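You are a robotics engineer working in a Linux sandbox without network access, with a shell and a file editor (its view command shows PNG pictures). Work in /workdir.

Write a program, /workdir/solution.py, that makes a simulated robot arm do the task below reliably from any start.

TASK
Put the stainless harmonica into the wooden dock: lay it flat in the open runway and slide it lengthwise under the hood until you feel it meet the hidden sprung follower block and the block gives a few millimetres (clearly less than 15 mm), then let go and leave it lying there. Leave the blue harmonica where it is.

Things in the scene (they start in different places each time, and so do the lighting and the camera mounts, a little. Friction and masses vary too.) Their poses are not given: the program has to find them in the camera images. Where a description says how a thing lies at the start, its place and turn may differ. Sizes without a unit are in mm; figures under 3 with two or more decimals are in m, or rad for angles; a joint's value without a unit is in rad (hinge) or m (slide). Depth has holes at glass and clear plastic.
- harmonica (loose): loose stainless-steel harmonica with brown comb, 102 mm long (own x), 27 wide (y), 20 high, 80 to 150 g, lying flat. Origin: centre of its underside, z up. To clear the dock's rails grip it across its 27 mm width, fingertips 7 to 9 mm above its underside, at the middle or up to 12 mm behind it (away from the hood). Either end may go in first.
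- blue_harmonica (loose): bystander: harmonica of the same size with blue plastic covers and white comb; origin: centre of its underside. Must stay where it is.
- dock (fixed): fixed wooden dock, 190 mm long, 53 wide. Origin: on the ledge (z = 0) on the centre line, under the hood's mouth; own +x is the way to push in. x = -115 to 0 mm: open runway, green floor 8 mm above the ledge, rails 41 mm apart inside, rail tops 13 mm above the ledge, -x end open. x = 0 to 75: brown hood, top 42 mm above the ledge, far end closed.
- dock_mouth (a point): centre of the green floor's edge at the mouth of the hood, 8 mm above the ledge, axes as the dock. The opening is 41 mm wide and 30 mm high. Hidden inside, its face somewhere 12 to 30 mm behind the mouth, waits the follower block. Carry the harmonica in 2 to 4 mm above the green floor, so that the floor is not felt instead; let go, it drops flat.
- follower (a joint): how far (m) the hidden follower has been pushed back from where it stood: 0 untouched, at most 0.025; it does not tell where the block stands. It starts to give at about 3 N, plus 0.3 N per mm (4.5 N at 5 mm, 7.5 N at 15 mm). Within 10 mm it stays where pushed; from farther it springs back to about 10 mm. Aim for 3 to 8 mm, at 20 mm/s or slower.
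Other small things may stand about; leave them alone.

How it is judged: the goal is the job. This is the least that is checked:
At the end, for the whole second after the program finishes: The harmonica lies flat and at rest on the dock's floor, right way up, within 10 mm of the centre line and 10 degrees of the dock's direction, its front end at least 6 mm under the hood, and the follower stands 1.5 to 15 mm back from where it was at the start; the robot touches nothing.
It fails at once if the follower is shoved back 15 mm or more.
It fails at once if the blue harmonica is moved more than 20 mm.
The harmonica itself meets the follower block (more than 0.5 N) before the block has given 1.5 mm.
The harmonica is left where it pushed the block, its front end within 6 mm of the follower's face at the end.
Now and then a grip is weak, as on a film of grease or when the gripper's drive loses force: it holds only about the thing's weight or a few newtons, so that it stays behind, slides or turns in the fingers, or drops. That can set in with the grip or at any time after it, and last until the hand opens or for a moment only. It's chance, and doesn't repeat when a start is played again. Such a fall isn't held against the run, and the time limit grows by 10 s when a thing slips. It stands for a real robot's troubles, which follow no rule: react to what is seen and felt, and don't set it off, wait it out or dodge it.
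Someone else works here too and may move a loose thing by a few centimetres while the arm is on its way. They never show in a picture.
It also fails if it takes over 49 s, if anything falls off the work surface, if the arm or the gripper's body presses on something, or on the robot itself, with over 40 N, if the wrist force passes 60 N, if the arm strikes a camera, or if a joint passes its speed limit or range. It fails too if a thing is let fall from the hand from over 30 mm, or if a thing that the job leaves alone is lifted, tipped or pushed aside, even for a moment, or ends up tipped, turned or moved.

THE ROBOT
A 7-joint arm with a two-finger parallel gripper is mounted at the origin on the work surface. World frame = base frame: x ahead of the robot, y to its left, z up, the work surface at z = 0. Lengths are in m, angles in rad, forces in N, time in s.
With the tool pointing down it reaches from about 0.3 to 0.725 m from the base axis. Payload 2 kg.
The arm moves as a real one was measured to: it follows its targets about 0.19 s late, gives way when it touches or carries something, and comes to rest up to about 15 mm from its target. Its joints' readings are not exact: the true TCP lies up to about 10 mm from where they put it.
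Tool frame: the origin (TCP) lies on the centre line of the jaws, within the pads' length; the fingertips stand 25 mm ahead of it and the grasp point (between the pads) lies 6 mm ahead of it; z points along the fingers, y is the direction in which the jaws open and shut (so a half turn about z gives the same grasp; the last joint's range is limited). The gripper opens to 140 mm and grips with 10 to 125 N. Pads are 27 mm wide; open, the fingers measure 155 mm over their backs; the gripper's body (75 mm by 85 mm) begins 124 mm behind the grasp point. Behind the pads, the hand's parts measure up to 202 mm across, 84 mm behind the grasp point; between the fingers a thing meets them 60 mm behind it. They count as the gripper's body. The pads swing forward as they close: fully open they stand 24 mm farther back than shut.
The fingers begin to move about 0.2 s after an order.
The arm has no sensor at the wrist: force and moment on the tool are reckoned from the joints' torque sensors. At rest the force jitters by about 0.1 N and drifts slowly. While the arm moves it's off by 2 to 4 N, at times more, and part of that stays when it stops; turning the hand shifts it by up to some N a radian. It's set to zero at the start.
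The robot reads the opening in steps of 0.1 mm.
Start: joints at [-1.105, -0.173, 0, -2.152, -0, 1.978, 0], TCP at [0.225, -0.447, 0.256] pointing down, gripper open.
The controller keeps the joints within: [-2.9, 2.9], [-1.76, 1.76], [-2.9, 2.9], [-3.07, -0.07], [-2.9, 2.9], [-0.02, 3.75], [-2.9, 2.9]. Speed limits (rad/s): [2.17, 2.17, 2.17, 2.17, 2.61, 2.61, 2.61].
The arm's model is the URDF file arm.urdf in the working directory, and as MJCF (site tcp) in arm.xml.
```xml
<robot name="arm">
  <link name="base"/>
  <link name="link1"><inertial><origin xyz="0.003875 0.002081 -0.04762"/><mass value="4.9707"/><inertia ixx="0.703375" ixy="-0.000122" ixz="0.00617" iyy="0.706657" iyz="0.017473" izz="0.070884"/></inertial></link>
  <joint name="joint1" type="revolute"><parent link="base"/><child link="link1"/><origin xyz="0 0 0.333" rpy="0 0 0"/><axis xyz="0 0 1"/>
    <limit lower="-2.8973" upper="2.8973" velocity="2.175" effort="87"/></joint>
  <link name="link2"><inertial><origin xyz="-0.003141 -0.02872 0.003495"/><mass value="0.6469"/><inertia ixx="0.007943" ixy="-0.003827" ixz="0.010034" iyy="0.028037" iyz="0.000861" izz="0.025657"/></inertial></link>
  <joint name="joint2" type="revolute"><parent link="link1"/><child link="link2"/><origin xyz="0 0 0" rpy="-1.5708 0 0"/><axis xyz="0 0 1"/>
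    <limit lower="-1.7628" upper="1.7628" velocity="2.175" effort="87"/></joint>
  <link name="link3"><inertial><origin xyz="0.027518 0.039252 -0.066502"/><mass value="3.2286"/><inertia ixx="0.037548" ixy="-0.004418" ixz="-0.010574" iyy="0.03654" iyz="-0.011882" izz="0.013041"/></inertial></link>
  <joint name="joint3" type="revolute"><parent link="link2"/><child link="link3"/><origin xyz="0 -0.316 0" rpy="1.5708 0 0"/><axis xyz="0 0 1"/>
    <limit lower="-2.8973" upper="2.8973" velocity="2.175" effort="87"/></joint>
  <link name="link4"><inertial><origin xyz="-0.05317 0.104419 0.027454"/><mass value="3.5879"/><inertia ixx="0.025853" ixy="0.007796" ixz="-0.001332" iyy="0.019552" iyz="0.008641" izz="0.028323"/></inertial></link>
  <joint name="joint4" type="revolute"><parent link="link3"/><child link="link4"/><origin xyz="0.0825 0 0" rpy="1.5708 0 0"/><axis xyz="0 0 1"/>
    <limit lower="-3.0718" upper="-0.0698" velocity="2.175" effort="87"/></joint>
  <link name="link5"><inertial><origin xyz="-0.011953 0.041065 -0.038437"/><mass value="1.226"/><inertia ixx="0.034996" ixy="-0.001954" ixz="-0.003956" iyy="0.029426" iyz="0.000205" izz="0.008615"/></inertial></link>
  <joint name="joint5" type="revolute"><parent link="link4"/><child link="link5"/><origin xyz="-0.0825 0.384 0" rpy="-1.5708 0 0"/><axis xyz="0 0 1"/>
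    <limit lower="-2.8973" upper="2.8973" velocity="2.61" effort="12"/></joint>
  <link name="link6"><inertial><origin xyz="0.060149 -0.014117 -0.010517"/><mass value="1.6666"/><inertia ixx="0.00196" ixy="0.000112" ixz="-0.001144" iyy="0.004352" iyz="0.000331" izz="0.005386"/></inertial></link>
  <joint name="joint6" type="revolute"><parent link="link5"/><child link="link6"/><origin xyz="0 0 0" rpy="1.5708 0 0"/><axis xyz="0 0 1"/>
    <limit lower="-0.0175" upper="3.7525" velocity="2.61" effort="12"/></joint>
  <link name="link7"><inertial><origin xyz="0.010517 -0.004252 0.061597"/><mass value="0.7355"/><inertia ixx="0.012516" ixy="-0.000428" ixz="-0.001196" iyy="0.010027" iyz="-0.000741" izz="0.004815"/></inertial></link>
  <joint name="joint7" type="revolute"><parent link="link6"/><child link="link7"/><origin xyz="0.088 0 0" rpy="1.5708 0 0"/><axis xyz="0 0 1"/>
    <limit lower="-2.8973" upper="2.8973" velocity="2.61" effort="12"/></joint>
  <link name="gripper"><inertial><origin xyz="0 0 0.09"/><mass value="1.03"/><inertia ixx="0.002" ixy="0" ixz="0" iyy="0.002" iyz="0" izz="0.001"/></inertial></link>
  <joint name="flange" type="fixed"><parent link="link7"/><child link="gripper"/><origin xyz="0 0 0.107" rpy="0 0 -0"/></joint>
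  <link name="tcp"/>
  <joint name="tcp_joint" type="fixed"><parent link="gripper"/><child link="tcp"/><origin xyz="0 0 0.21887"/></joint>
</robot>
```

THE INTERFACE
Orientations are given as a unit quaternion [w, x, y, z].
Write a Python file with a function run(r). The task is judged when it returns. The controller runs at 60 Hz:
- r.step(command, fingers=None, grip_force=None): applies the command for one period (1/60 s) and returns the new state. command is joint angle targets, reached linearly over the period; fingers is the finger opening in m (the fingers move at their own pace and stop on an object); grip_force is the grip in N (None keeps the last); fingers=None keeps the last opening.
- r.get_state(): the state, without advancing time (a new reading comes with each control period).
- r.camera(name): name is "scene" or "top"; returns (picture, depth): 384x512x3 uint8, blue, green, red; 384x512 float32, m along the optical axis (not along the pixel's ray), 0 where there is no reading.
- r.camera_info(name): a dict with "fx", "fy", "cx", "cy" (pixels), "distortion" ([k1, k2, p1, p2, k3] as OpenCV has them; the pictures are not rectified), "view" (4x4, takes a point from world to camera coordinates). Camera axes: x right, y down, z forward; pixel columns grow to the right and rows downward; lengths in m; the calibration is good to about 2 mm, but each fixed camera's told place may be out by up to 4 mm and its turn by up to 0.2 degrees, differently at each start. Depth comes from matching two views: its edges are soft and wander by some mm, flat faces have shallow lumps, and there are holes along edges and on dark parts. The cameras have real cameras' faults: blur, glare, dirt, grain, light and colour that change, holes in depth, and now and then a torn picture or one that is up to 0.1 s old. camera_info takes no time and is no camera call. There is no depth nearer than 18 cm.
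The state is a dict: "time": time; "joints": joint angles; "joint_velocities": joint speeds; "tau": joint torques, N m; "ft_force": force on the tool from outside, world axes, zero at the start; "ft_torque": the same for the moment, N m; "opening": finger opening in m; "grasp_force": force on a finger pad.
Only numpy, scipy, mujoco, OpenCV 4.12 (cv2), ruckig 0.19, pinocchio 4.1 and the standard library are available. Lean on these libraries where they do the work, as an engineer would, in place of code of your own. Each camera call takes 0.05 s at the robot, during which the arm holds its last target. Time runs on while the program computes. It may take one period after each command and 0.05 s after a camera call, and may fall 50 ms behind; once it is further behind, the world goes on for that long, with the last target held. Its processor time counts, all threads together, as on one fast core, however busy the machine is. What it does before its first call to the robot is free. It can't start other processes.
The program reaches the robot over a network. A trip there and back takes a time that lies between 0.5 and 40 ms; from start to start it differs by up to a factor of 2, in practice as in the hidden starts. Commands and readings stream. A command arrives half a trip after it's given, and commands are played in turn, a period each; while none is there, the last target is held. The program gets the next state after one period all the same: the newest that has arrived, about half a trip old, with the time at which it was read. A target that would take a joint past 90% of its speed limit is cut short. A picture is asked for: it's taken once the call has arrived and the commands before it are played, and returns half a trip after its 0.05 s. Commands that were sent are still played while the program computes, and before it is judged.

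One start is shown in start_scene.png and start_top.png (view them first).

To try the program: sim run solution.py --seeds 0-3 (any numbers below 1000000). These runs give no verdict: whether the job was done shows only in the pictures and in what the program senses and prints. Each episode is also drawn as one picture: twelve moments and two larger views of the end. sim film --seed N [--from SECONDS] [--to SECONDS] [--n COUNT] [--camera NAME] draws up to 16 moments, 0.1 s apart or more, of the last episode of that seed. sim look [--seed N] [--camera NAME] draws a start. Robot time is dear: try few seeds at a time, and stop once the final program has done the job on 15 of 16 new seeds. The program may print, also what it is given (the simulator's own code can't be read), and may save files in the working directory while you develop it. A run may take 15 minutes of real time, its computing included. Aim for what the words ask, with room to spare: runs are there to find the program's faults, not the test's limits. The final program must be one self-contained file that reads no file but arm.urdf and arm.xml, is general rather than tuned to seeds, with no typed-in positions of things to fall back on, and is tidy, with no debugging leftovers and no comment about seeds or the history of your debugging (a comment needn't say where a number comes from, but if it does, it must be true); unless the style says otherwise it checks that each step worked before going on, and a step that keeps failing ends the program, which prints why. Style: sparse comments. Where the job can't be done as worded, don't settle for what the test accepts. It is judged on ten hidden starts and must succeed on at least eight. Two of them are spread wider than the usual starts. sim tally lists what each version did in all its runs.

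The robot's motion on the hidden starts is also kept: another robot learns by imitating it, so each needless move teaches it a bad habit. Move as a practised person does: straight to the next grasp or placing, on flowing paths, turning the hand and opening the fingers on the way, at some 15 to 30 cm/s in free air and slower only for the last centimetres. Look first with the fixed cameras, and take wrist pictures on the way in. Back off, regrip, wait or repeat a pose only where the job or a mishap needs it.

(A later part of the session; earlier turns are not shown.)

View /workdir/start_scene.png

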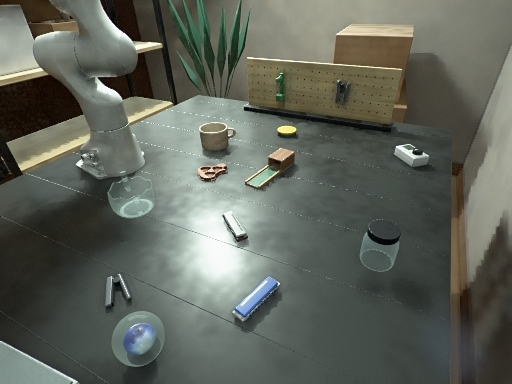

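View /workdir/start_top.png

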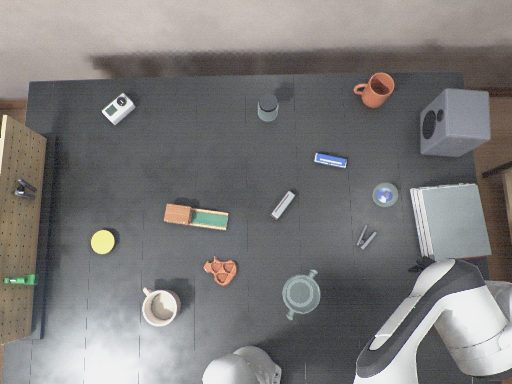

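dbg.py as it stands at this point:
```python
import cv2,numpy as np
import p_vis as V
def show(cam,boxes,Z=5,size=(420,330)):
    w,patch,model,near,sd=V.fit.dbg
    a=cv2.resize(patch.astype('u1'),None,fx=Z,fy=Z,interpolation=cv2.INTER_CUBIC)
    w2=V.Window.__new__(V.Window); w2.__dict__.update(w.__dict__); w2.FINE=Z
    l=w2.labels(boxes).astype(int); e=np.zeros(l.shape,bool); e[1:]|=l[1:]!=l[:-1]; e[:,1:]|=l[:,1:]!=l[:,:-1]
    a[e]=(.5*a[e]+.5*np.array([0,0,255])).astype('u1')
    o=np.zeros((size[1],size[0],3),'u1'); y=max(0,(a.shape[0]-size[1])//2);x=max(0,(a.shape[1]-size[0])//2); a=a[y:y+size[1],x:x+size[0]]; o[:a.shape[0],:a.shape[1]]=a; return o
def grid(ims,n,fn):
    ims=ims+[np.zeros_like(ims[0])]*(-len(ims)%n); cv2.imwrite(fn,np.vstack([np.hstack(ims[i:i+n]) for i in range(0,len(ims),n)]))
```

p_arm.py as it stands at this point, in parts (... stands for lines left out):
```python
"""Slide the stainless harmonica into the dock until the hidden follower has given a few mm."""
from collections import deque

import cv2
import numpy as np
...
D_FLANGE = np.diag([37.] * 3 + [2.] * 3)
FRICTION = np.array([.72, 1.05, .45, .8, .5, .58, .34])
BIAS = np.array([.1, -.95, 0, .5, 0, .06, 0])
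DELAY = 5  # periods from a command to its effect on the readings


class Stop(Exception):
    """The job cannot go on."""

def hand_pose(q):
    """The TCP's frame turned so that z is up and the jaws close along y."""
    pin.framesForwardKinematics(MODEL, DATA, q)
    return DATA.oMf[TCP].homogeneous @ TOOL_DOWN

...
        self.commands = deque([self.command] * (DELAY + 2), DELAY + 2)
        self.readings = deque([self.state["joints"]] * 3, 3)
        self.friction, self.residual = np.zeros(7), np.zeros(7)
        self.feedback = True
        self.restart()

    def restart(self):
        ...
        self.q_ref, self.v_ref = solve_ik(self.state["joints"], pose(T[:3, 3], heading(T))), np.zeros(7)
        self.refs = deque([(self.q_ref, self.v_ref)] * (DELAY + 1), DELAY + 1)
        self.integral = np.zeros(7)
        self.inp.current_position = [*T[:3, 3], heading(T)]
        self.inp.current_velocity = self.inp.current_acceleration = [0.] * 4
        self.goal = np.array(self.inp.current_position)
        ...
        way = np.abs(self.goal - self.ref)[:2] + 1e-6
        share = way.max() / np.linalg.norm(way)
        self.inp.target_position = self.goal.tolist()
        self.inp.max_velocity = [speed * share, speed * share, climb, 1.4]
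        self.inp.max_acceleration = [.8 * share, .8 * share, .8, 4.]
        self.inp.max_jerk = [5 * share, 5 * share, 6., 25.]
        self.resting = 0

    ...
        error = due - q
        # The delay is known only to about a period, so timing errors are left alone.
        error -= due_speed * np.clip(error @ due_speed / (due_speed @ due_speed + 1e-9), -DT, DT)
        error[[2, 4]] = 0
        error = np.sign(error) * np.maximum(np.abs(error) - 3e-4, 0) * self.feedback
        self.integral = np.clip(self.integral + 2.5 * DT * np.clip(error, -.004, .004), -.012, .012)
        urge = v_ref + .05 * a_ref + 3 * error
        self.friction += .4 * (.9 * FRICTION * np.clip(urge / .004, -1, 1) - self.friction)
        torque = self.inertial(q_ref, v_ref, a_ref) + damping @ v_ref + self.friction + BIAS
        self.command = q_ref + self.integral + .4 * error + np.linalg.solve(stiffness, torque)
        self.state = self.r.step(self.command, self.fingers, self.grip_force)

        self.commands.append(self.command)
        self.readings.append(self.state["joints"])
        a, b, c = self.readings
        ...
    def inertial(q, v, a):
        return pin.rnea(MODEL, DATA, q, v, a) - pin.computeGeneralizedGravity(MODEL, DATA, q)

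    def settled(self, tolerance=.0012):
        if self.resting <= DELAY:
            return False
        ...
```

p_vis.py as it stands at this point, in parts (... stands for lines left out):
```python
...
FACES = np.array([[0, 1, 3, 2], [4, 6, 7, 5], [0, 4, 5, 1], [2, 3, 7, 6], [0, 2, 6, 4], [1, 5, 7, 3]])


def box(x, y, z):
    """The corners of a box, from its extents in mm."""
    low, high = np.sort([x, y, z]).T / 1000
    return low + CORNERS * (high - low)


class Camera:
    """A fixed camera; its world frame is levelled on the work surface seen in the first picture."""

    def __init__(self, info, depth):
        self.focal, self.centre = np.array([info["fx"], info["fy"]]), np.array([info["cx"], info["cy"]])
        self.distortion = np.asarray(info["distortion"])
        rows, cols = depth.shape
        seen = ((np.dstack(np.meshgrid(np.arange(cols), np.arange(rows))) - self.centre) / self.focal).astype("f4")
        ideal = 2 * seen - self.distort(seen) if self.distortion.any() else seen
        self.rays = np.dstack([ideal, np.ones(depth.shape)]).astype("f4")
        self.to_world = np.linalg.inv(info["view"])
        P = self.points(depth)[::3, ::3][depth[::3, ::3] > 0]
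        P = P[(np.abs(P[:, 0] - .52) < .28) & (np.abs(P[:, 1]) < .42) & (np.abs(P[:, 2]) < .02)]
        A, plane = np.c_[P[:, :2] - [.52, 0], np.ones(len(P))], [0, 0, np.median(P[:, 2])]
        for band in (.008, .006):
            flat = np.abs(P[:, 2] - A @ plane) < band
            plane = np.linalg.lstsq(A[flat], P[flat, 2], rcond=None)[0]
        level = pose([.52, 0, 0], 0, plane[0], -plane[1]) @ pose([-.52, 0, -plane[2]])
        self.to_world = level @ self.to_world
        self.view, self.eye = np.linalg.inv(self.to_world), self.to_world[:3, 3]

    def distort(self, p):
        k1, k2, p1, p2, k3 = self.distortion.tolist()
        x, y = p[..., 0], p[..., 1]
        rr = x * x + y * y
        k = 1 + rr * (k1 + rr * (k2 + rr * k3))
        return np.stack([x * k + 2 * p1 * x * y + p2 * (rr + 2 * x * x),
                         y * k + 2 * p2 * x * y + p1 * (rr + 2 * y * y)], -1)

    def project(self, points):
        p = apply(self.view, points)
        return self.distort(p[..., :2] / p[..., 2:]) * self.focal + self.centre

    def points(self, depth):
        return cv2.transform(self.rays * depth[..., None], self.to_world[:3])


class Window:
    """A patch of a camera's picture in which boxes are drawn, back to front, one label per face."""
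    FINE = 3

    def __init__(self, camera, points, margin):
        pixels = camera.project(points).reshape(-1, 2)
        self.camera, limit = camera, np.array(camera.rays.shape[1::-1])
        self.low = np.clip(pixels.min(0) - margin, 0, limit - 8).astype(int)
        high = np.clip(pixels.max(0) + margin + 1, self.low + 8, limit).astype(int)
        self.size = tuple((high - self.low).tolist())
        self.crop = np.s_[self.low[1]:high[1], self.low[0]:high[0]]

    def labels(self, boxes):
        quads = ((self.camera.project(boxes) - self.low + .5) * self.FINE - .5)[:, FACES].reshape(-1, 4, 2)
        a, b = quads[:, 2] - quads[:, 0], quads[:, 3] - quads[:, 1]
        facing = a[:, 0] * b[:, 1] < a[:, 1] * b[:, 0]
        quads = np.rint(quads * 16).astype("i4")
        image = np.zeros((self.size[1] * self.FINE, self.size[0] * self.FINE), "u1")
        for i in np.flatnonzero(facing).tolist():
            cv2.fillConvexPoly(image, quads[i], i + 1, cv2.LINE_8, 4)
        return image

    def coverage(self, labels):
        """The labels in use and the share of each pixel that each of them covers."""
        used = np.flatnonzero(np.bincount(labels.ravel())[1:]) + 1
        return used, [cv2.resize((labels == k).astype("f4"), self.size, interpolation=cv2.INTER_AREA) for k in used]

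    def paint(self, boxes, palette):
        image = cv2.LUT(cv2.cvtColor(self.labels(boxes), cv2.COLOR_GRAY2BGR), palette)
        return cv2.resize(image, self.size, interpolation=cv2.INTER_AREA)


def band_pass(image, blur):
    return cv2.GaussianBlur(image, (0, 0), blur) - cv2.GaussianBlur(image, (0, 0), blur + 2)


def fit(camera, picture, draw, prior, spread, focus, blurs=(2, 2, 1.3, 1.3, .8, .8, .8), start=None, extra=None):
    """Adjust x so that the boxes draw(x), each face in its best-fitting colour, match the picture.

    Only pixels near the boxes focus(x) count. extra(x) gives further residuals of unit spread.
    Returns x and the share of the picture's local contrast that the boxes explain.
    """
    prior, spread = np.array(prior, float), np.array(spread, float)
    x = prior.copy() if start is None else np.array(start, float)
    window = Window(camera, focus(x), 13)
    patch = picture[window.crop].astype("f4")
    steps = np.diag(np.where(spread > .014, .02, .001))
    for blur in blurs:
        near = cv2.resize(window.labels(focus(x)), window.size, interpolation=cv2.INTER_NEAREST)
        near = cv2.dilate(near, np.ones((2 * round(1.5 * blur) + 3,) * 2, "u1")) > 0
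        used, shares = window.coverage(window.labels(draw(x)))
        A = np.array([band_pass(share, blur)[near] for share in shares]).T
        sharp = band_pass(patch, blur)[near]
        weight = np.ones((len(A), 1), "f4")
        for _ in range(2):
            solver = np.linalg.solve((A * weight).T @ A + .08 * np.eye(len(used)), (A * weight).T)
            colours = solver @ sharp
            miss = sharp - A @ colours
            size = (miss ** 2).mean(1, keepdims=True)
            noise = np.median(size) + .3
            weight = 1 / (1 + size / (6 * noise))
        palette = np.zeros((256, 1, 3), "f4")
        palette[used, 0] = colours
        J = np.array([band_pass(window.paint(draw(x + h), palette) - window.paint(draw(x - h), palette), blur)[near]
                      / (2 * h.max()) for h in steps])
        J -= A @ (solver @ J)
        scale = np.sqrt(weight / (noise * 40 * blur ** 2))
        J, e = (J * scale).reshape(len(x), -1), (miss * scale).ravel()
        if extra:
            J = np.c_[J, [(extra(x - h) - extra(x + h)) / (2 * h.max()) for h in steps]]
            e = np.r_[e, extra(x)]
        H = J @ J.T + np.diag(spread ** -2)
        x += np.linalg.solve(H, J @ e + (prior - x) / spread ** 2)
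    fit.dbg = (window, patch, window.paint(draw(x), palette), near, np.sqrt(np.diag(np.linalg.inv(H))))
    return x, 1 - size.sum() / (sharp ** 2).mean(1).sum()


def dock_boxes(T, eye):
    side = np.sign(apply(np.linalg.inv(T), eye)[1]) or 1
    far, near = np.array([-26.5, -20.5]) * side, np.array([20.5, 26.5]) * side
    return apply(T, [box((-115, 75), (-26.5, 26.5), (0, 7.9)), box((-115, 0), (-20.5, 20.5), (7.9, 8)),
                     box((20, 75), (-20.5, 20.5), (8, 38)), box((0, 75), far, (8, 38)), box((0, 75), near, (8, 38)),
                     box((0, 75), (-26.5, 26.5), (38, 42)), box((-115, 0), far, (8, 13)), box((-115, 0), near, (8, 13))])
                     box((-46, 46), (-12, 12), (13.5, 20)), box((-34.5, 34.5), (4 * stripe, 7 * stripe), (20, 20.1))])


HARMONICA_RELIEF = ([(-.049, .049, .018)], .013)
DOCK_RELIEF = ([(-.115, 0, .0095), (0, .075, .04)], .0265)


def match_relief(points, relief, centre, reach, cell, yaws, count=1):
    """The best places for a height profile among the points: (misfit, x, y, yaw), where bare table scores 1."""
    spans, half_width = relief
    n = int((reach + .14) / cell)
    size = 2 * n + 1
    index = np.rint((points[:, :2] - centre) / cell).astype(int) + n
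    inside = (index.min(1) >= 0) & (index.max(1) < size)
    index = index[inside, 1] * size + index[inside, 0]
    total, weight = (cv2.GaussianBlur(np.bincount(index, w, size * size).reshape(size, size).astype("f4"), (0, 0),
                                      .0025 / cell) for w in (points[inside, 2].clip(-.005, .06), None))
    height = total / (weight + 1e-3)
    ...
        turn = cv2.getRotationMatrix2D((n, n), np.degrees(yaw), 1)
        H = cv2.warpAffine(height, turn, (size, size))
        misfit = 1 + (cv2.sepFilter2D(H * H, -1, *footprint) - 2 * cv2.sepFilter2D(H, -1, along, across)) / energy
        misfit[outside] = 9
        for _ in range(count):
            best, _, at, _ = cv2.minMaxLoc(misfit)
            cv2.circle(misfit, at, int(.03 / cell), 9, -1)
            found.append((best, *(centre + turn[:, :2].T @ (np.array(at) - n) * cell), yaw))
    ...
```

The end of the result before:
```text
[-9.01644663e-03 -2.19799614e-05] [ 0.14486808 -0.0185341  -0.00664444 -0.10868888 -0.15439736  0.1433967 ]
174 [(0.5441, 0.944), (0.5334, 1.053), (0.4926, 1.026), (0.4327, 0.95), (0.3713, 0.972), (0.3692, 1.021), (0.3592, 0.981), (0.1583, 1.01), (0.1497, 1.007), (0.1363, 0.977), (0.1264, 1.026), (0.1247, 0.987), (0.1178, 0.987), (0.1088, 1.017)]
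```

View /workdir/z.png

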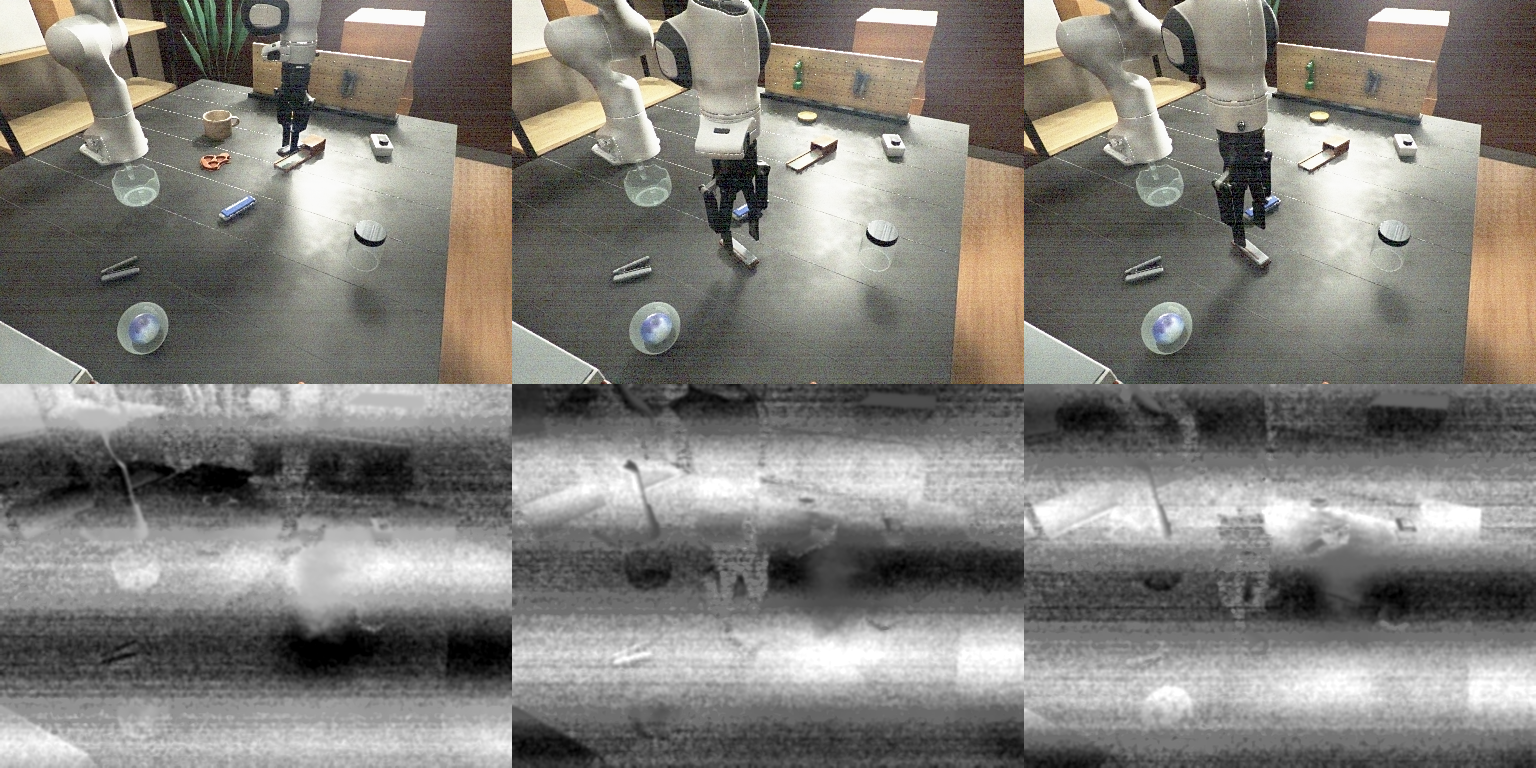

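```bash
cd /workdir; export OMP_NUM_THREADS=1 OPENBLAS_NUM_THREADS=1
python - <<'E'
s=open('p_arm.py').read()
s=s.replace('from collections import deque\n','import time\nfrom collections import deque\n')
s=s.replace('''DELAY = 5  # periods from a command to its effect on the readings
''','''DELAY = 5  # periods from a command to its effect on the readings
JOINT_OFFSET = np.array([0, .009, 0, 0, 0, 0, 0])  # found by touching the table at several reaches
''')
s=s.replace("pin.framesForwardKinematics(MODEL, DATA, q)","pin.framesForwardKinematics(MODEL, DATA, q + JOINT_OFFSET)")
s=s.replace("        self.feedback = True\n","        self.goal = np.array([0, 0, 0, heading(self.hand)])\n        self.ticked = time.process_time()\n")
s=s.replace(" * self.feedback","").replace("        error[[2, 4]] = 0\n","")
s=s.replace("[*T[:3, 3], heading(T)]","[*T[:3, 3], self.goal[3] + wrap(heading(T) - self.goal[3])]")
s=s.replace("self.fingers, self.grip_force)\n","self.fingers, self.grip_force)\n        self.ticked = time.process_time()\n")
s=s.replace('''        self.inp.max_acceleration = [.8 * share, .8 * share, .8, 4.]
        self.inp.max_jerk = [5 * share, 5 * share, 6., 25.]''','''        self.inp.max_acceleration = [.7 * share, .7 * share, .6, 4.]
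        self.inp.max_jerk = [4 * share, 4 * share, 4., 20.]''')
s=s.replace("climb, 1.4]","climb, 1.3]")
s=s[:s.index("    def settled")]+'''    def keep_moving(self):
        """To be called often during long computations, so that the arm stays on its path."""
        if time.process_time() - self.ticked > .008:
            self.tick()

    def settled(self, tolerance=.001):
        if self.resting <= DELAY:
            return False
        return np.linalg.norm(self.hand[:3, 3] - self.goal[:3]) < tolerance or self.resting > 30

    def wait(self, seconds):
        for _ in range(round(seconds / DT)):
            self.tick()
'''
open('p_arm.py','w').write(s)

s=open('p_vis.py').read()
head=s[:s.index('class Window')]; relief=s[s.index('HARMONICA_RELIEF ='):]
head=head.replace('''def box(x, y, z):
    """The corners of a box, from its extents in mm."""
    low, high = np.sort([x, y, z]).T / 1000
    return low + CORNERS * (high - low)
''','''def box(x, y, z):
    """The corners of a box, from its extents in mm."""
    low, high = np.sort([x, y, z]).T / 1000
    return low + CORNERS * (high - low)


def near_side(T, eye):
    return 1 if (eye - T[:3, 3]) @ T[:3, 1] > 0 else -1


# A drawing is a list of parts, back to front: (pose, boxes, one colour for all faces?).
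def dock_parts(T, eye):
    return [(T, DOCK_BOXES[near_side(T, eye)], False)]


def harmonica_parts(T, coarse=False, front=51):
    """The harmonica, cut off `front` mm ahead of its middle."""
    cover, stripe = (-46, min(46, front)), (-34.5, min(34.5, front))
    lid = (T, np.array([box(cover, (-12, 12), (19.9, 20))]), True)
    body = np.array([box(cover, (-12, 12), (0, 5.5)), box((-51, front), (-13.5, 13.5), (5.5, 13.5)),
                     box(cover, (-12, 12), (13.5, 19.9))])
    stripes = np.array([box(stripe, (4 * side, 7 * side), (20, 20.1)) for side in (-1, 1)])
    return [(T, body, coarse), lid] + ([] if coarse else [(T, stripes, False)])


def tip_reach(opening):
    """How far the fingertips stand ahead of the TCP; the pads swing back as they open."""
    return .025 - .1 * (np.cos(.05) - np.sqrt(1 - (opening / .2 - .05) ** 2))


def finger_parts(T, opening, eye, whole=True):
    """The far and the near finger, or only the thin ends of their pads."""
    gap, tip = opening * 500, -tip_reach(opening) * 1000
    shapes = [(13.5, 7.5, 0, 65), (11, 13, 33, 65), (17, 27, 65, 100)] if whole else [(13.5, 7.5, 0, 33)]
    return [(T, np.array([box((-w, w), (side * gap, side * (gap + t)), (tip + a, tip + b)) for w, t, a, b in shapes]), True)
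            for side in (-near_side(T, eye), near_side(T, eye))]


DOCK_BOXES = {s: np.array([
    box((-115, 75), (-26.5, 26.5), (0, 7.9)), box((-115, 0), (-20.5, 20.5), (7.9, 8)),
    box((20, 75), (-20.5, 20.5), (8, 38)), box((0, 75), (-26.5 * s, -20.5 * s), (8, 38)),
    box((0, 75), (20.5 * s, 26.5 * s), (8, 38)), box((0, 75), (-26.5, 26.5), (38, 42)),
    box((-115, 0), (-26.5 * s, -20.5 * s), (8, 13)), box((-115, 0), (20.5 * s, 26.5 * s), (8, 13))]) for s in (-1, 1)}
''')
head=head.replace('''    def points(self, depth):
        return cv2.transform(self.rays * depth[..., None], self.to_world[:3])
''','''    def points(self, depth):
        return cv2.transform(self.rays * depth[..., None], self.to_world[:3])

    def cloud(self, depth, ceiling):
        P = self.points(depth).reshape(-1, 3)
        return P.compress((depth.ravel() > 0) & (P[:, 2] > -.02) & (P[:, 2] < ceiling), axis=0)

    def colour(self, picture, T, x, y, z):
        """The mean colour, as shares of blue, green and red, of a level rectangle in frame T."""
        spots = [[a, b, z] for a in np.linspace(*x, 11) for b in np.linspace(*y, 5)]
        u = np.rint(self.project(apply(T, spots))).astype(int).clip(0, np.array(picture.shape[1::-1]) - 1)
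        mean = picture[u[:, 1], u[:, 0]].mean(0) + 1
        return mean / mean.sum()
''')
mid='''class Window:
    """A patch of a camera's picture around some parts, in which drawings are rendered."""
    FINE = 3

    def __init__(self, camera, parts, margin=11):
        pixels = np.concatenate([camera.project(apply(T, boxes)).reshape(-1, 2) for T, boxes, _ in parts])
        self.camera, limit = camera, np.array(camera.rays.shape[1::-1])
        self.low = np.clip(pixels.min(0) - margin, 0, limit - 8).astype(int)
        high = np.clip(pixels.max(0) + margin + 1, self.low + 8, limit).astype(int)
        self.size = tuple((high - self.low).tolist())
        self.crop = np.s_[self.low[1]:high[1], self.low[0]:high[0]]

    def labels(self, parts):
        corners, names = [], []
        for T, boxes, plain in parts:
            corners.append(apply(T, boxes))
            names += [len(names) + 1 + (0 if plain else i) for i in range(6 * len(boxes))]
        pixels = self.camera.project(np.concatenate(corners))
        quads = ((pixels - self.low + .5) * self.FINE - .5)[:, FACES].reshape(-1, 4, 2)
        a, b = quads[:, 2] - quads[:, 0], quads[:, 3] - quads[:, 1]
        facing = a[:, 0] * b[:, 1] < a[:, 1] * b[:, 0]
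        quads = np.rint(quads * 16).astype("i4")
        image = np.zeros((self.size[1] * self.FINE, self.size[0] * self.FINE), "u1")
        for i in np.flatnonzero(facing).tolist():
            cv2.fillConvexPoly(image, quads[i], names[i], cv2.LINE_8, 4)
        return image

    def shrink(self, image):
        return cv2.resize(image, self.size, interpolation=cv2.INTER_AREA)

    def paint(self, parts, palette):
        return self.shrink(cv2.LUT(cv2.cvtColor(self.labels(parts), cv2.COLOR_GRAY2BGR), palette))


def band_pass(image, blur):
    return cv2.GaussianBlur(image, (0, 0), blur) - cv2.GaussianBlur(image, (0, 0), blur + 2)


def fit(camera, picture, draw, prior, spread, blurs, meanwhile, focus=None, start=None):
    """Adjust x so that the drawing draw(x), each face in its best-fitting colour, matches the picture.

    Only pixels near the parts focus(x) count. Returns x and the share of their contrast that is explained.
    """
    prior, spread, focus = np.array(prior, float), np.array(spread, float), focus or draw
    x = prior.copy() if start is None else np.array(start, float)
    window = Window(camera, focus(x))
    patch = picture[window.crop].astype("f4")
    steps = np.diag(np.where(spread > .02, .02, .001))  # angles have the wide spreads
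    for blur in blurs:
        reach = 2 * round(1.5 * blur) + 3
        near = cv2.dilate(window.shrink(window.labels(focus(x))), np.ones((reach, reach), "u1")) > 0
        labels = window.labels(draw(x))
        used = np.flatnonzero(np.bincount(labels.ravel(), minlength=2)[1:]) + 1
        if not len(used) or not near.any():
            return x, 0.
        A = np.array([band_pass(window.shrink((labels == k).astype("f4")), blur)[near] for k in used]).T
        seen = band_pass(patch, blur)[near]
        meanwhile()
        weight = np.ones((len(A), 1), "f4")
        for _ in range(2):
            solver = np.linalg.solve((A * weight).T @ A + .08 * np.eye(len(used)), (A * weight).T)
            colours = solver @ seen
            miss = seen - A @ colours
            size = (miss ** 2).mean(1, keepdims=True)
            noise = np.median(size) + .3
            weight = 1 / (1 + size / (6 * noise))
        palette = np.zeros((256, 1, 3), "f4")
        palette[used, 0] = colours
        J = []
        for h in steps:
            change = window.paint(draw(x + h), palette) - window.paint(draw(x - h), palette)
            J.append(band_pass(change, blur)[near] / (2 * h.max()))
            meanwhile()
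        J = np.array(J)
        scale = np.sqrt(weight / (40 * noise * blur ** 2))
        J = ((J - A @ (solver @ J)) * scale).reshape(len(x), -1)
        x += np.linalg.solve(J @ J.T + np.diag(spread ** -2), J @ (miss * scale).ravel() + (prior - x) / spread ** 2)
    return x, 1 - size.sum() / (seen ** 2).mean(1).sum()


'''
relief=relief.replace("yaws, count=1):","yaws, meanwhile, count=1):").replace("        misfit[outside] = 9\n","        misfit[outside] = 9\n        meanwhile()\n")
relief=relief.replace('''    index = np.rint((points[:, :2] - centre) / cell).astype(int) + n
    inside = (index.min(1) >= 0) & (index.max(1) < size)
    index = index[inside, 1] * size + index[inside, 0]
''','''    col, row = (np.rint((points[:, i] - centre[i]) / cell).astype(int) + n for i in (0, 1))
    inside = (col >= 0) & (col < size) & (row >= 0) & (row < size)
    index = (row * size + col)[inside]
''')
open('p_vis.py','w').write(head+mid+relief)
E
cat > p_eyes.py <<'E'
from p_vis import *
#---
COARSE, FINE = (2, 1.6, 1.3), (1.1, .8, .8, .8)


def flat(x):
    return pose([x[0], x[1], 0], x[2])


class Eyes:
    """Finds things. All poses are as the scene camera sees them, so that its errors cancel out."""

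    def __init__(self, r, meanwhile):
        self.r, self.meanwhile = r, meanwhile
        self.cameras = self.dock = None
        self.offset = np.zeros(3)  # the hand as seen, less the hand as the joints put it

    def shoot(self):
        (a, depth_a), (b, depth_b) = self.r.camera("scene"), self.r.camera("scene")
        readings = (depth_a > 0).astype("f4") + (depth_b > 0)
        return cv2.addWeighted(a, .5, b, .5, 0), (depth_a + depth_b) / np.maximum(readings, 1)

    @staticmethod
    def blueness(camera, picture, place):
        blue, _, red = camera.colour(picture, flat(place[1:]), (-.04, .04), (-.007, .007), .02)
        return (blue - red) / (blue + red)

    def survey(self):
        """Rough places (x, y, yaw) of the steel harmonica and of the dock, or None."""
        self.shots = {"top": self.r.camera("top"), "scene": self.shoot()}
        self.cameras = self.cameras or {n: Camera(self.r.camera_info(n), d) for n, (_, d) in self.shots.items()}
        self.scene = self.cameras["scene"]
        views = [(self.cameras[n], picture) for n, (picture, _) in self.shots.items()]
        self.clouds = {n: self.cameras[n].cloud(d, .2) for n, (_, d) in self.shots.items()}
        area = np.array([.45, 0]), .5

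        def dock_misfit(place):
            T = flat(place[1:])
            floor = np.array([c.colour(p, T, (-.1, -.02), (-.01, .01), .008) for c, p in views])
            hood = np.array([c.colour(p, T, (.015, .06), (-.012, .012), .042) for c, p in views])
            green, brown = floor[:, 1] - floor[:, [0, 2]].mean(1), hood[:, 2] - hood[:, 0]
            return place[0] - 2 * (min(green.max(), .05) + min(brown.max(), .08))

        docks = match_relief(self.clouds["top"], DOCK_RELIEF, *area, .007, np.radians(np.arange(0, 360, 12)),
                             self.meanwhile, 4)
        dock = min(docks, key=dock_misfit)
        if dock_misfit(dock) > .15:
            return None
        for cloud in self.clouds.values():
            places = match_relief(cloud, HARMONICA_RELIEF, *area, .005, np.radians(np.arange(0, 180, 15)),
                                  self.meanwhile, 3)
            steel = [p for p in places if p[0] < .33 and max(self.blueness(*view, p) for view in views) < .12]
            if steel:
                return steel[0][1:], dock[1:]
        return None

    def refine_dock(self, rough):
        """Fit the dock in the survey's pictures; the two cameras have to agree."""
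        fits = []
        x = rough
        for name, camera in self.cameras.items():
            x = match_relief(self.clouds[name], DOCK_RELIEF, x[:2], .02, .003, x[2] + np.radians(np.arange(-9, 10, 3)),
                             self.meanwhile)[0, 1:] if not fits else x
            x, quality = fit(camera, self.shots[name][0], lambda x: dock_parts(flat(x), camera.eye), x,
                             [.01, .01, .1], (3, 3, 2.5) + COARSE + FINE, self.meanwhile)
            fits.append((x, quality))
        (top, top_quality), (x, quality) = fits
        self.dock = flat(x)
        return quality > .55 and np.linalg.norm(x[:2] - top[:2]) < .025 and abs(x[2] - top[2]) < .03

    def dock_relief(self, points):
        """The height of the dock under each point; NaN at the hood."""
        x, y, _ = apply(np.linalg.inv(self.dock), points).T
        runway = np.where((x > -.115) & (x < 0) & (np.abs(y) < .0265), .009, 0)
        return np.where((x > -.004) & (x < .1) & (np.abs(y) < .038), np.nan, runway)

    def locate(self, shot, hand, opening, near, reach):
        """The pose of the loose steel harmonica near a place, or None. Updates the hand's offset."""
        picture, depth = shot
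        eye = self.scene.eye
        points = self.scene.cloud(depth, .045)
        points = points[np.hypot(points[:, 0] - near[0], points[:, 1] - near[1]) < reach + .09]
        raised = points - np.outer(self.dock_relief(points), [0, 0, 1])
        raised = raised[np.isfinite(raised[:, 2])]
        places = match_relief(raised, HARMONICA_RELIEF, near, reach, .003, np.radians(np.arange(0, 180, 7.5)),
                              self.meanwhile, 2)
        places = [p for p in places if p[0] < .6]
        if not places:
            return None
        place = min(places, key=lambda p: p[0] + 3 * max(self.blueness(self.scene, picture, p) - .05, 0))
        T = flat(place[1:])
        in_dock = np.linalg.inv(self.dock) @ T
        if in_dock[0, 0] < 0:
            T = T @ pose(yaw=np.pi)
        outline = apply(T, [[x, y, 0] for x in np.linspace(-.05, .05, 9) for y in (-.012, .012)])
        on_dock = (self.dock_relief(outline) != 0).any()
        spread = [.006, .006, .1]
        if on_dock:
            T = T @ pose([0, 0, .008])
            spread += [.002, .06, .06]
        behind = dock_parts(self.dock, eye) if on_dock else []

        def placed(x):
            return T @ (pose([x[0], x[1], x[3]], x[2], x[4], x[5]) if on_dock else flat(x))

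        def fingers(offset, whole=True):
            return finger_parts(pose(offset) @ hand, opening, eye, whole)

        x, held_still = np.zeros(len(spread)), fingers(self.offset)
        for coarse, blurs in ((True, COARSE), (False, FINE)):
            parts = harmonica_parts(T, coarse, self.showing(placed(x)))

            def body(x):
                P = placed(x)
                return [(P, *part[1:]) for part in parts]

            x, quality = fit(self.scene, picture, lambda x: behind + body(x) + held_still, 0 * x, spread, blurs,
                             self.meanwhile, body, x)
        self.log('locate', place, x, quality, self.blueness(self.scene, picture, place), shot=shot, parts=behind + body(x) + held_still, focus=body(x))
        if quality < .5:
            return None
        behind += body(x)
        offset, quality = fit(self.scene, picture, lambda o: behind + fingers(o), [*self.offset[:2], 0], [.005, .005, .0007],
                              (2.5,) + COARSE + FINE[1:], self.meanwhile, lambda o: fingers(o, False))
        self.log('hand', offset, quality, shot=shot, parts=behind + fingers(offset), focus=fingers(offset, False))
        if quality > .3:
            self.offset = offset
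        return placed(x)

    def showing(self, T):
        """How much of the harmonica ahead of its middle is outside the hood, in mm."""
        x, y, _ = apply(np.linalg.inv(self.dock), T[:3, 3])
        return float(np.clip(-x * 1000, 0, 51)) if abs(y) < .02 and x < 0 else 51

    def in_hand(self, shot, hand, opening, grip):
        """The harmonica's pose in the hand, or None if it is not seen near `grip`. Updates the hand's offset."""
        picture, depth = shot
        eye = self.scene.eye
        behind, parts = dock_parts(self.dock, eye), harmonica_parts(grip)
        far, near = finger_parts(hand, opening, eye)
        tips = finger_parts(hand, opening, eye, False)

        def poses(x):
            H = pose([x[0], x[1], self.offset[2]]) @ hand
            return H, H @ pose([x[2], 0, x[3]], 0, x[4]) @ grip

        def draw(x):
            H, T = poses(x)
            return behind + [(H, *far[1:])] + [(T, *p[1:]) for p in parts] + [(H, *near[1:])]

        def focus(x):
            H, T = poses(x)
            return [(T, *parts[0][1:])] + [(H, *p[1:]) for p in tips]

        x, quality = fit(self.scene, picture, draw, [*self.offset[:2], 0, 0, 0], [.003, .003, .003, .0007, .05],
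                         COARSE[1:] + FINE, self.meanwhile, focus)
        H, T = poses(x)
        top = apply(np.linalg.inv(T), self.scene.cloud(depth, .12))
        top = top[(np.abs(top[:, 0] + .032) < .011) & (np.abs(top[:, 1]) < .007) & (np.abs(top[:, 2] - .02) < .03), 2]
        self.log('in_hand', x - [*self.offset[:2], 0, 0, 0], quality, len(top), np.median(top) - .02, shot=shot, parts=draw(x), focus=focus(x))
        if quality < .4:
            return None
        self.offset[:2] = x[:2]
        return np.linalg.inv(H) @ T

    def log(self, *a, **k):
        pass
E
cat > dbg.py <<'E'
import cv2,numpy as np
import p_vis as V
np.set_printoptions(precision=4,suppress=True,linewidth=200)
def show(cam,pic,parts,focus,Z=5,size=(380,300)):
    w=V.Window(cam,focus,25); w.FINE=Z
    a=cv2.resize(pic[w.crop],None,fx=Z,fy=Z,interpolation=cv2.INTER_CUBIC)
    l=w.labels(parts).astype(int); e=np.zeros(l.shape,bool); e[1:]|=l[1:]!=l[:-1]; e[:,1:]|=l[:,1:]!=l[:,:-1]
    a[e]=(.5*a[e]+.5*np.array([0,0,255])).astype('u1')
    o=np.zeros((size[1],size[0],3),'u1'); y=max(0,(a.shape[0]-size[1])//2);x=max(0,(a.shape[1]-size[0])//2); a=a[y:y+size[1],x:x+size[0]]; o[:a.shape[0],:a.shape[1]]=a; return o
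def grid(ims,n,fn):
    ims=ims+[np.zeros_like(ims[0])]*(-len(ims)%n); cv2.imwrite(fn,np.vstack([np.hstack(ims[i:i+n]) for i in range(0,len(ims),n)]))
E
cat > t6.py <<'E'
import pickle,glob
from p_eyes import *
from dbg import *
ims=[]
class R:
    def __init__(s,d): s.d=d; s.q=None
    def camera(s,n):
        if s.q: s.q=s.q[1:]+s.q[:1]; return s.q[0]
        return s.d['first'][n]
    def camera_info(s,n): return s.d['info'][n]
def log(self,*a,shot=None,parts=None,focus=None):
    print('   ',*a)
    if parts and SHOW: ims.append(show(self.scene,shot[0],parts,focus))
Eyes.log=log
for fn in sorted(glob.glob('data/e2*')):
    d=pickle.load(open(fn,'rb')); r=R(d); e=Eyes(r,lambda:0); t=[time.process_time()]
    h,k=e.survey();t+=[time.process_time()]; ok=e.refine_dock(k);t+=[time.process_time()]; print(fn,h,k,ok,e.dock[:2,3],heading(e.dock)); SHOW=1
    log(e,'dock',shot=e.shots['scene'],parts=dock_parts(e.dock,e.scene.eye),focus=dock_parts(e.dock,e.scene.eye))
    P={tag:(s,ps) for tag,s,ps in d['pics']}
    for tag in('hover','hover2'):
        SHOW=tag=='hover'; s,r.q=P[tag]; e.offset[:]=0; T=e.locate(e.shoot(),hand_pose(s['joints']),s['opening'],h[:2],.07);t+=[time.process_time()]
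    G=np.linalg.inv(pose(e.offset)@hand_pose(P['grip'][0]['joints']))@T; print('grip',G[:3,3],heading(G)); grip=pose([G[0,3],0,G[2,3]])
    o=e.offset.copy()
    for tag in('lift','dock','low'):
        SHOW=tag!='lift'; s,r.q=P[tag]; e.offset=o.copy(); e.in_hand(e.shoot(),hand_pose(s['joints']),s['opening'],grip);t+=[time.process_time()]
    print(np.diff(t))
grid(ims,5,'z.png')
E
python t6.py
```

View /workdir/z.png

```text
data/e2_0.494.pkl [ 0.4905 -0.1902  0.5236] [0.5735 0.2315 1.885 ] True [0.5754 0.214 ] 1.8368994684588387
    dock
    locate [ 0.2782  0.4961 -0.1939  0.5236] [ 0.0001 -0.0037 -0.0067] 0.8732207525756192 0.034622994064629556
    hand [-0.0026  0.0034  0.0002] 0.39579312895657415
    locate [ 0.3851  0.4935 -0.1954  0.5236] [ 0.0031 -0.0048 -0.0085] 0.7852832906434868 0.042449547668754355
    hand [-0.0014  0.0043  0.0002] 0.6080638539701071
grip [-0.0026  0.0112 -0.0333] 3.133873393875641
    in_hand [-0.0008 -0.0008 -0.0017 -0.0005 -0.0053] 0.48873271256996265 46 -0.0037744732236131805
    in_hand [-0.0029  0.      0.0037 -0.0005 -0.0202] 0.7847308517361651 15 -0.002627015220665007
    in_hand [-0.0018 -0.0015  0.0043 -0.0006 -0.0698] 0.759245783364962 16 -0.001306412639197424
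[0.19   0.3296 0.1931 0.1821 0.11   0.1057 0.1186]
data/e2_0.521.pkl [ 0.5196 -0.0406  2.0944] [0.5925 0.2173 1.4661] True [0.5923 0.2172] 1.4113957246809667
    dock
    locate [ 0.1188  0.5196 -0.0406  1.9635] [-0.0018 -0.0005  0.0388] 0.876355362386549 -0.01223872387238726
    hand [-0.0047  0.0059  0.0015] 0.8798596252815674
    locate [ 0.0887  0.5196 -0.0406  1.9635] [-0.002  -0.0005  0.0425] 0.8882946464945293 -0.01106605264966653
    hand [-0.0043  0.0069  0.0014] 0.8761780215923884
grip [ 0.0124  0.0016 -0.0346] 3.1402589591236567
    in_hand [-0.001   0.0024  0.0021 -0.0002 -0.0122] 0.8915359909023124 15 -0.0013852020811244876
    in_hand [-0.0004  0.0017 -0.0018 -0.0006  0.0225] 0.8024460812502188 4 -0.013031785775213581
    in_hand [ 0.0001  0.0013 -0.0018 -0.0007  0.0187] 0.8329301288815226 0 nan
[0.1694 0.3376 0.1945 0.1789 0.106  0.1535 0.1523]
data/e2_0.544.pkl [ 0.54  -0.265  0.   ] [0.6064 0.2158 1.4661] True [0.6013 0.2044] 1.446631198901867
    dock
    locate [ 0.3005  0.5463 -0.2672  0.1309] [-0.0011  0.0012 -0.2423] 0.8408177385757084 -0.055277062728627584
    hand [-0.004   0.0063  0.    ] 0.6423661329553043
    locate [ 0.3256  0.5463 -0.2628  3.0107] [0.0006 0.0035 0.0175] 0.7327898215216444 -0.04156145499215186
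    hand [-0.0036  0.0067  0.    ] 0.5250988415349173
grip [ 0.0099 -0.0101 -0.0331] -3.0284813295671786
    in_hand [-0.0007 -0.0011 -0.0016 -0.0009 -0.0213] 0.5644299129059153 1 -0.029811221349991857
    in_hand [-0.0025 -0.0014 -0.0029 -0.0003  0.0364] 0.6458860595259649 1 -0.027427604293831304
    in_hand [-0.0017 -0.0005 -0.0031 -0.0004  0.0222] 0.5705160013866011 0 nan
[0.2019 0.3793 0.245  0.2456 0.1644 0.1427 0.1459]
data/e2_0.545.pkl [ 0.5312 -0.2185  2.8798] [0.5255 0.2551 1.2566] True [0.5211 0.2475] 1.2851708052351618
    dock
    locate [ 0.2432  0.5351 -0.2168  2.7489] [0.0031 0.0044 0.083 ] 0.6472739179611103 -0.01222466960352417
    hand [-0.0048  0.0042  0.0001] 0.6450781991371959
    locate [ 0.2587  0.5379 -0.218   2.7489] [0.0042 0.0044 0.083 ] 0.6206734160814511 -0.009336099585062268
    hand [-0.0051  0.0048 -0.0001] 0.7468375167373836
grip [-0.0025 -0.0062 -0.0333] -3.032857839661028
    in_hand [-0.0002 -0.0004 -0.0025 -0.0011 -0.0997] 0.5289130287814408 0 nan
    in_hand [ 0.0009 -0.0005 -0.0028 -0.0008 -0.0274] 0.6502983215916169 5 -0.008288381029598276
    in_hand [ 0.0028 -0.0027 -0.001  -0.001  -0.0621] 0.6925101146390057 3 0.0006626474746104678
[0.1936 0.4176 0.2602 0.2521 0.1078 0.1239 0.1462]
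data/e2_0.662.pkl [ 0.6597 -0.1268  2.618 ] [0.5104 0.24   1.4661] True [0.5106 0.2351] 1.495142112644942
    dock
    locate [ 0.1647  0.6615 -0.1245  2.4871] [0.001  0.0022 0.0522] 0.7923474229469099 -0.03771706669616197
    hand [-0.0032  0.0097 -0.0003] 0.8267326997922102
    locate [ 0.2471  0.6633 -0.1221  2.4871] [0.0012 0.005  0.0525] 0.8762653132774658 -0.03739322283192851
    hand [-0.0032  0.0095  0.0002] 0.8156678256383505
grip [ 0.0106 -0.008  -0.0333] -3.0621905091210264
    in_hand [-0.0002 -0.0003 -0.0024 -0.0015 -0.0195] 0.7857154792981438 0 nan
    in_hand [-0.0021 -0.001  -0.0022 -0.0014  0.0149] 0.8332333138701359 2 -0.028980735225513247
    in_hand [-0.0016 -0.0022 -0.0021 -0.0002  0.0219] 0.7763103371299828 0 nan
[0.1953 0.3631 0.2547 0.2424 0.1475 0.1437 0.1389]
data/e2_0.668.pkl [ 0.6587 -0.2837  1.309 ] [0.4805 0.0711 1.2566] True [0.4779 0.0678] 1.322356113508445
    dock
    locate [ 0.159   0.6675 -0.2938  1.1781] [ 0.0017 -0.0002  0.1023] 0.5849809139489708 0.01104799950065543
    hand [-0.0028  0.009   0.0001] 0.8164886178807897
    locate [ 0.2566  0.6643 -0.2976  1.309 ] [ 0.0061 -0.0024 -0.0314] 0.59394701293139 0.004655040644757843
    hand [-0.0015  0.0084  0.0008] 0.6327679364705958
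grip [ 0.0078  0.0069 -0.0343] -3.1365180005957365
    in_hand [-0.0001  0.001   0.0011 -0.0011  0.037 ] 0.723132001238475 0 nan
    in_hand [-0.0014 -0.0024 -0.0002 -0.0016  0.0197] 0.8052646386898203 8 0.00019854484496711552
    in_hand [-0.0016 -0.0015  0.0002 -0.0015  0.0086] 0.8030369525601386 10 -0.02566014162812434
[0.1805 0.3976 0.1797 0.1749 0.1036 0.1082 0.1092]
numpy/_core/fromnumeric.py:3860: RuntimeWarning: Mean of empty slice.
  return _methods._mean(a, axis=axis, dtype=dtype,
numpy/_core/_methods.py:144: RuntimeWarning: invalid value encountered in scalar divide
  ret = ret.dtype.type(ret / rcount)
```

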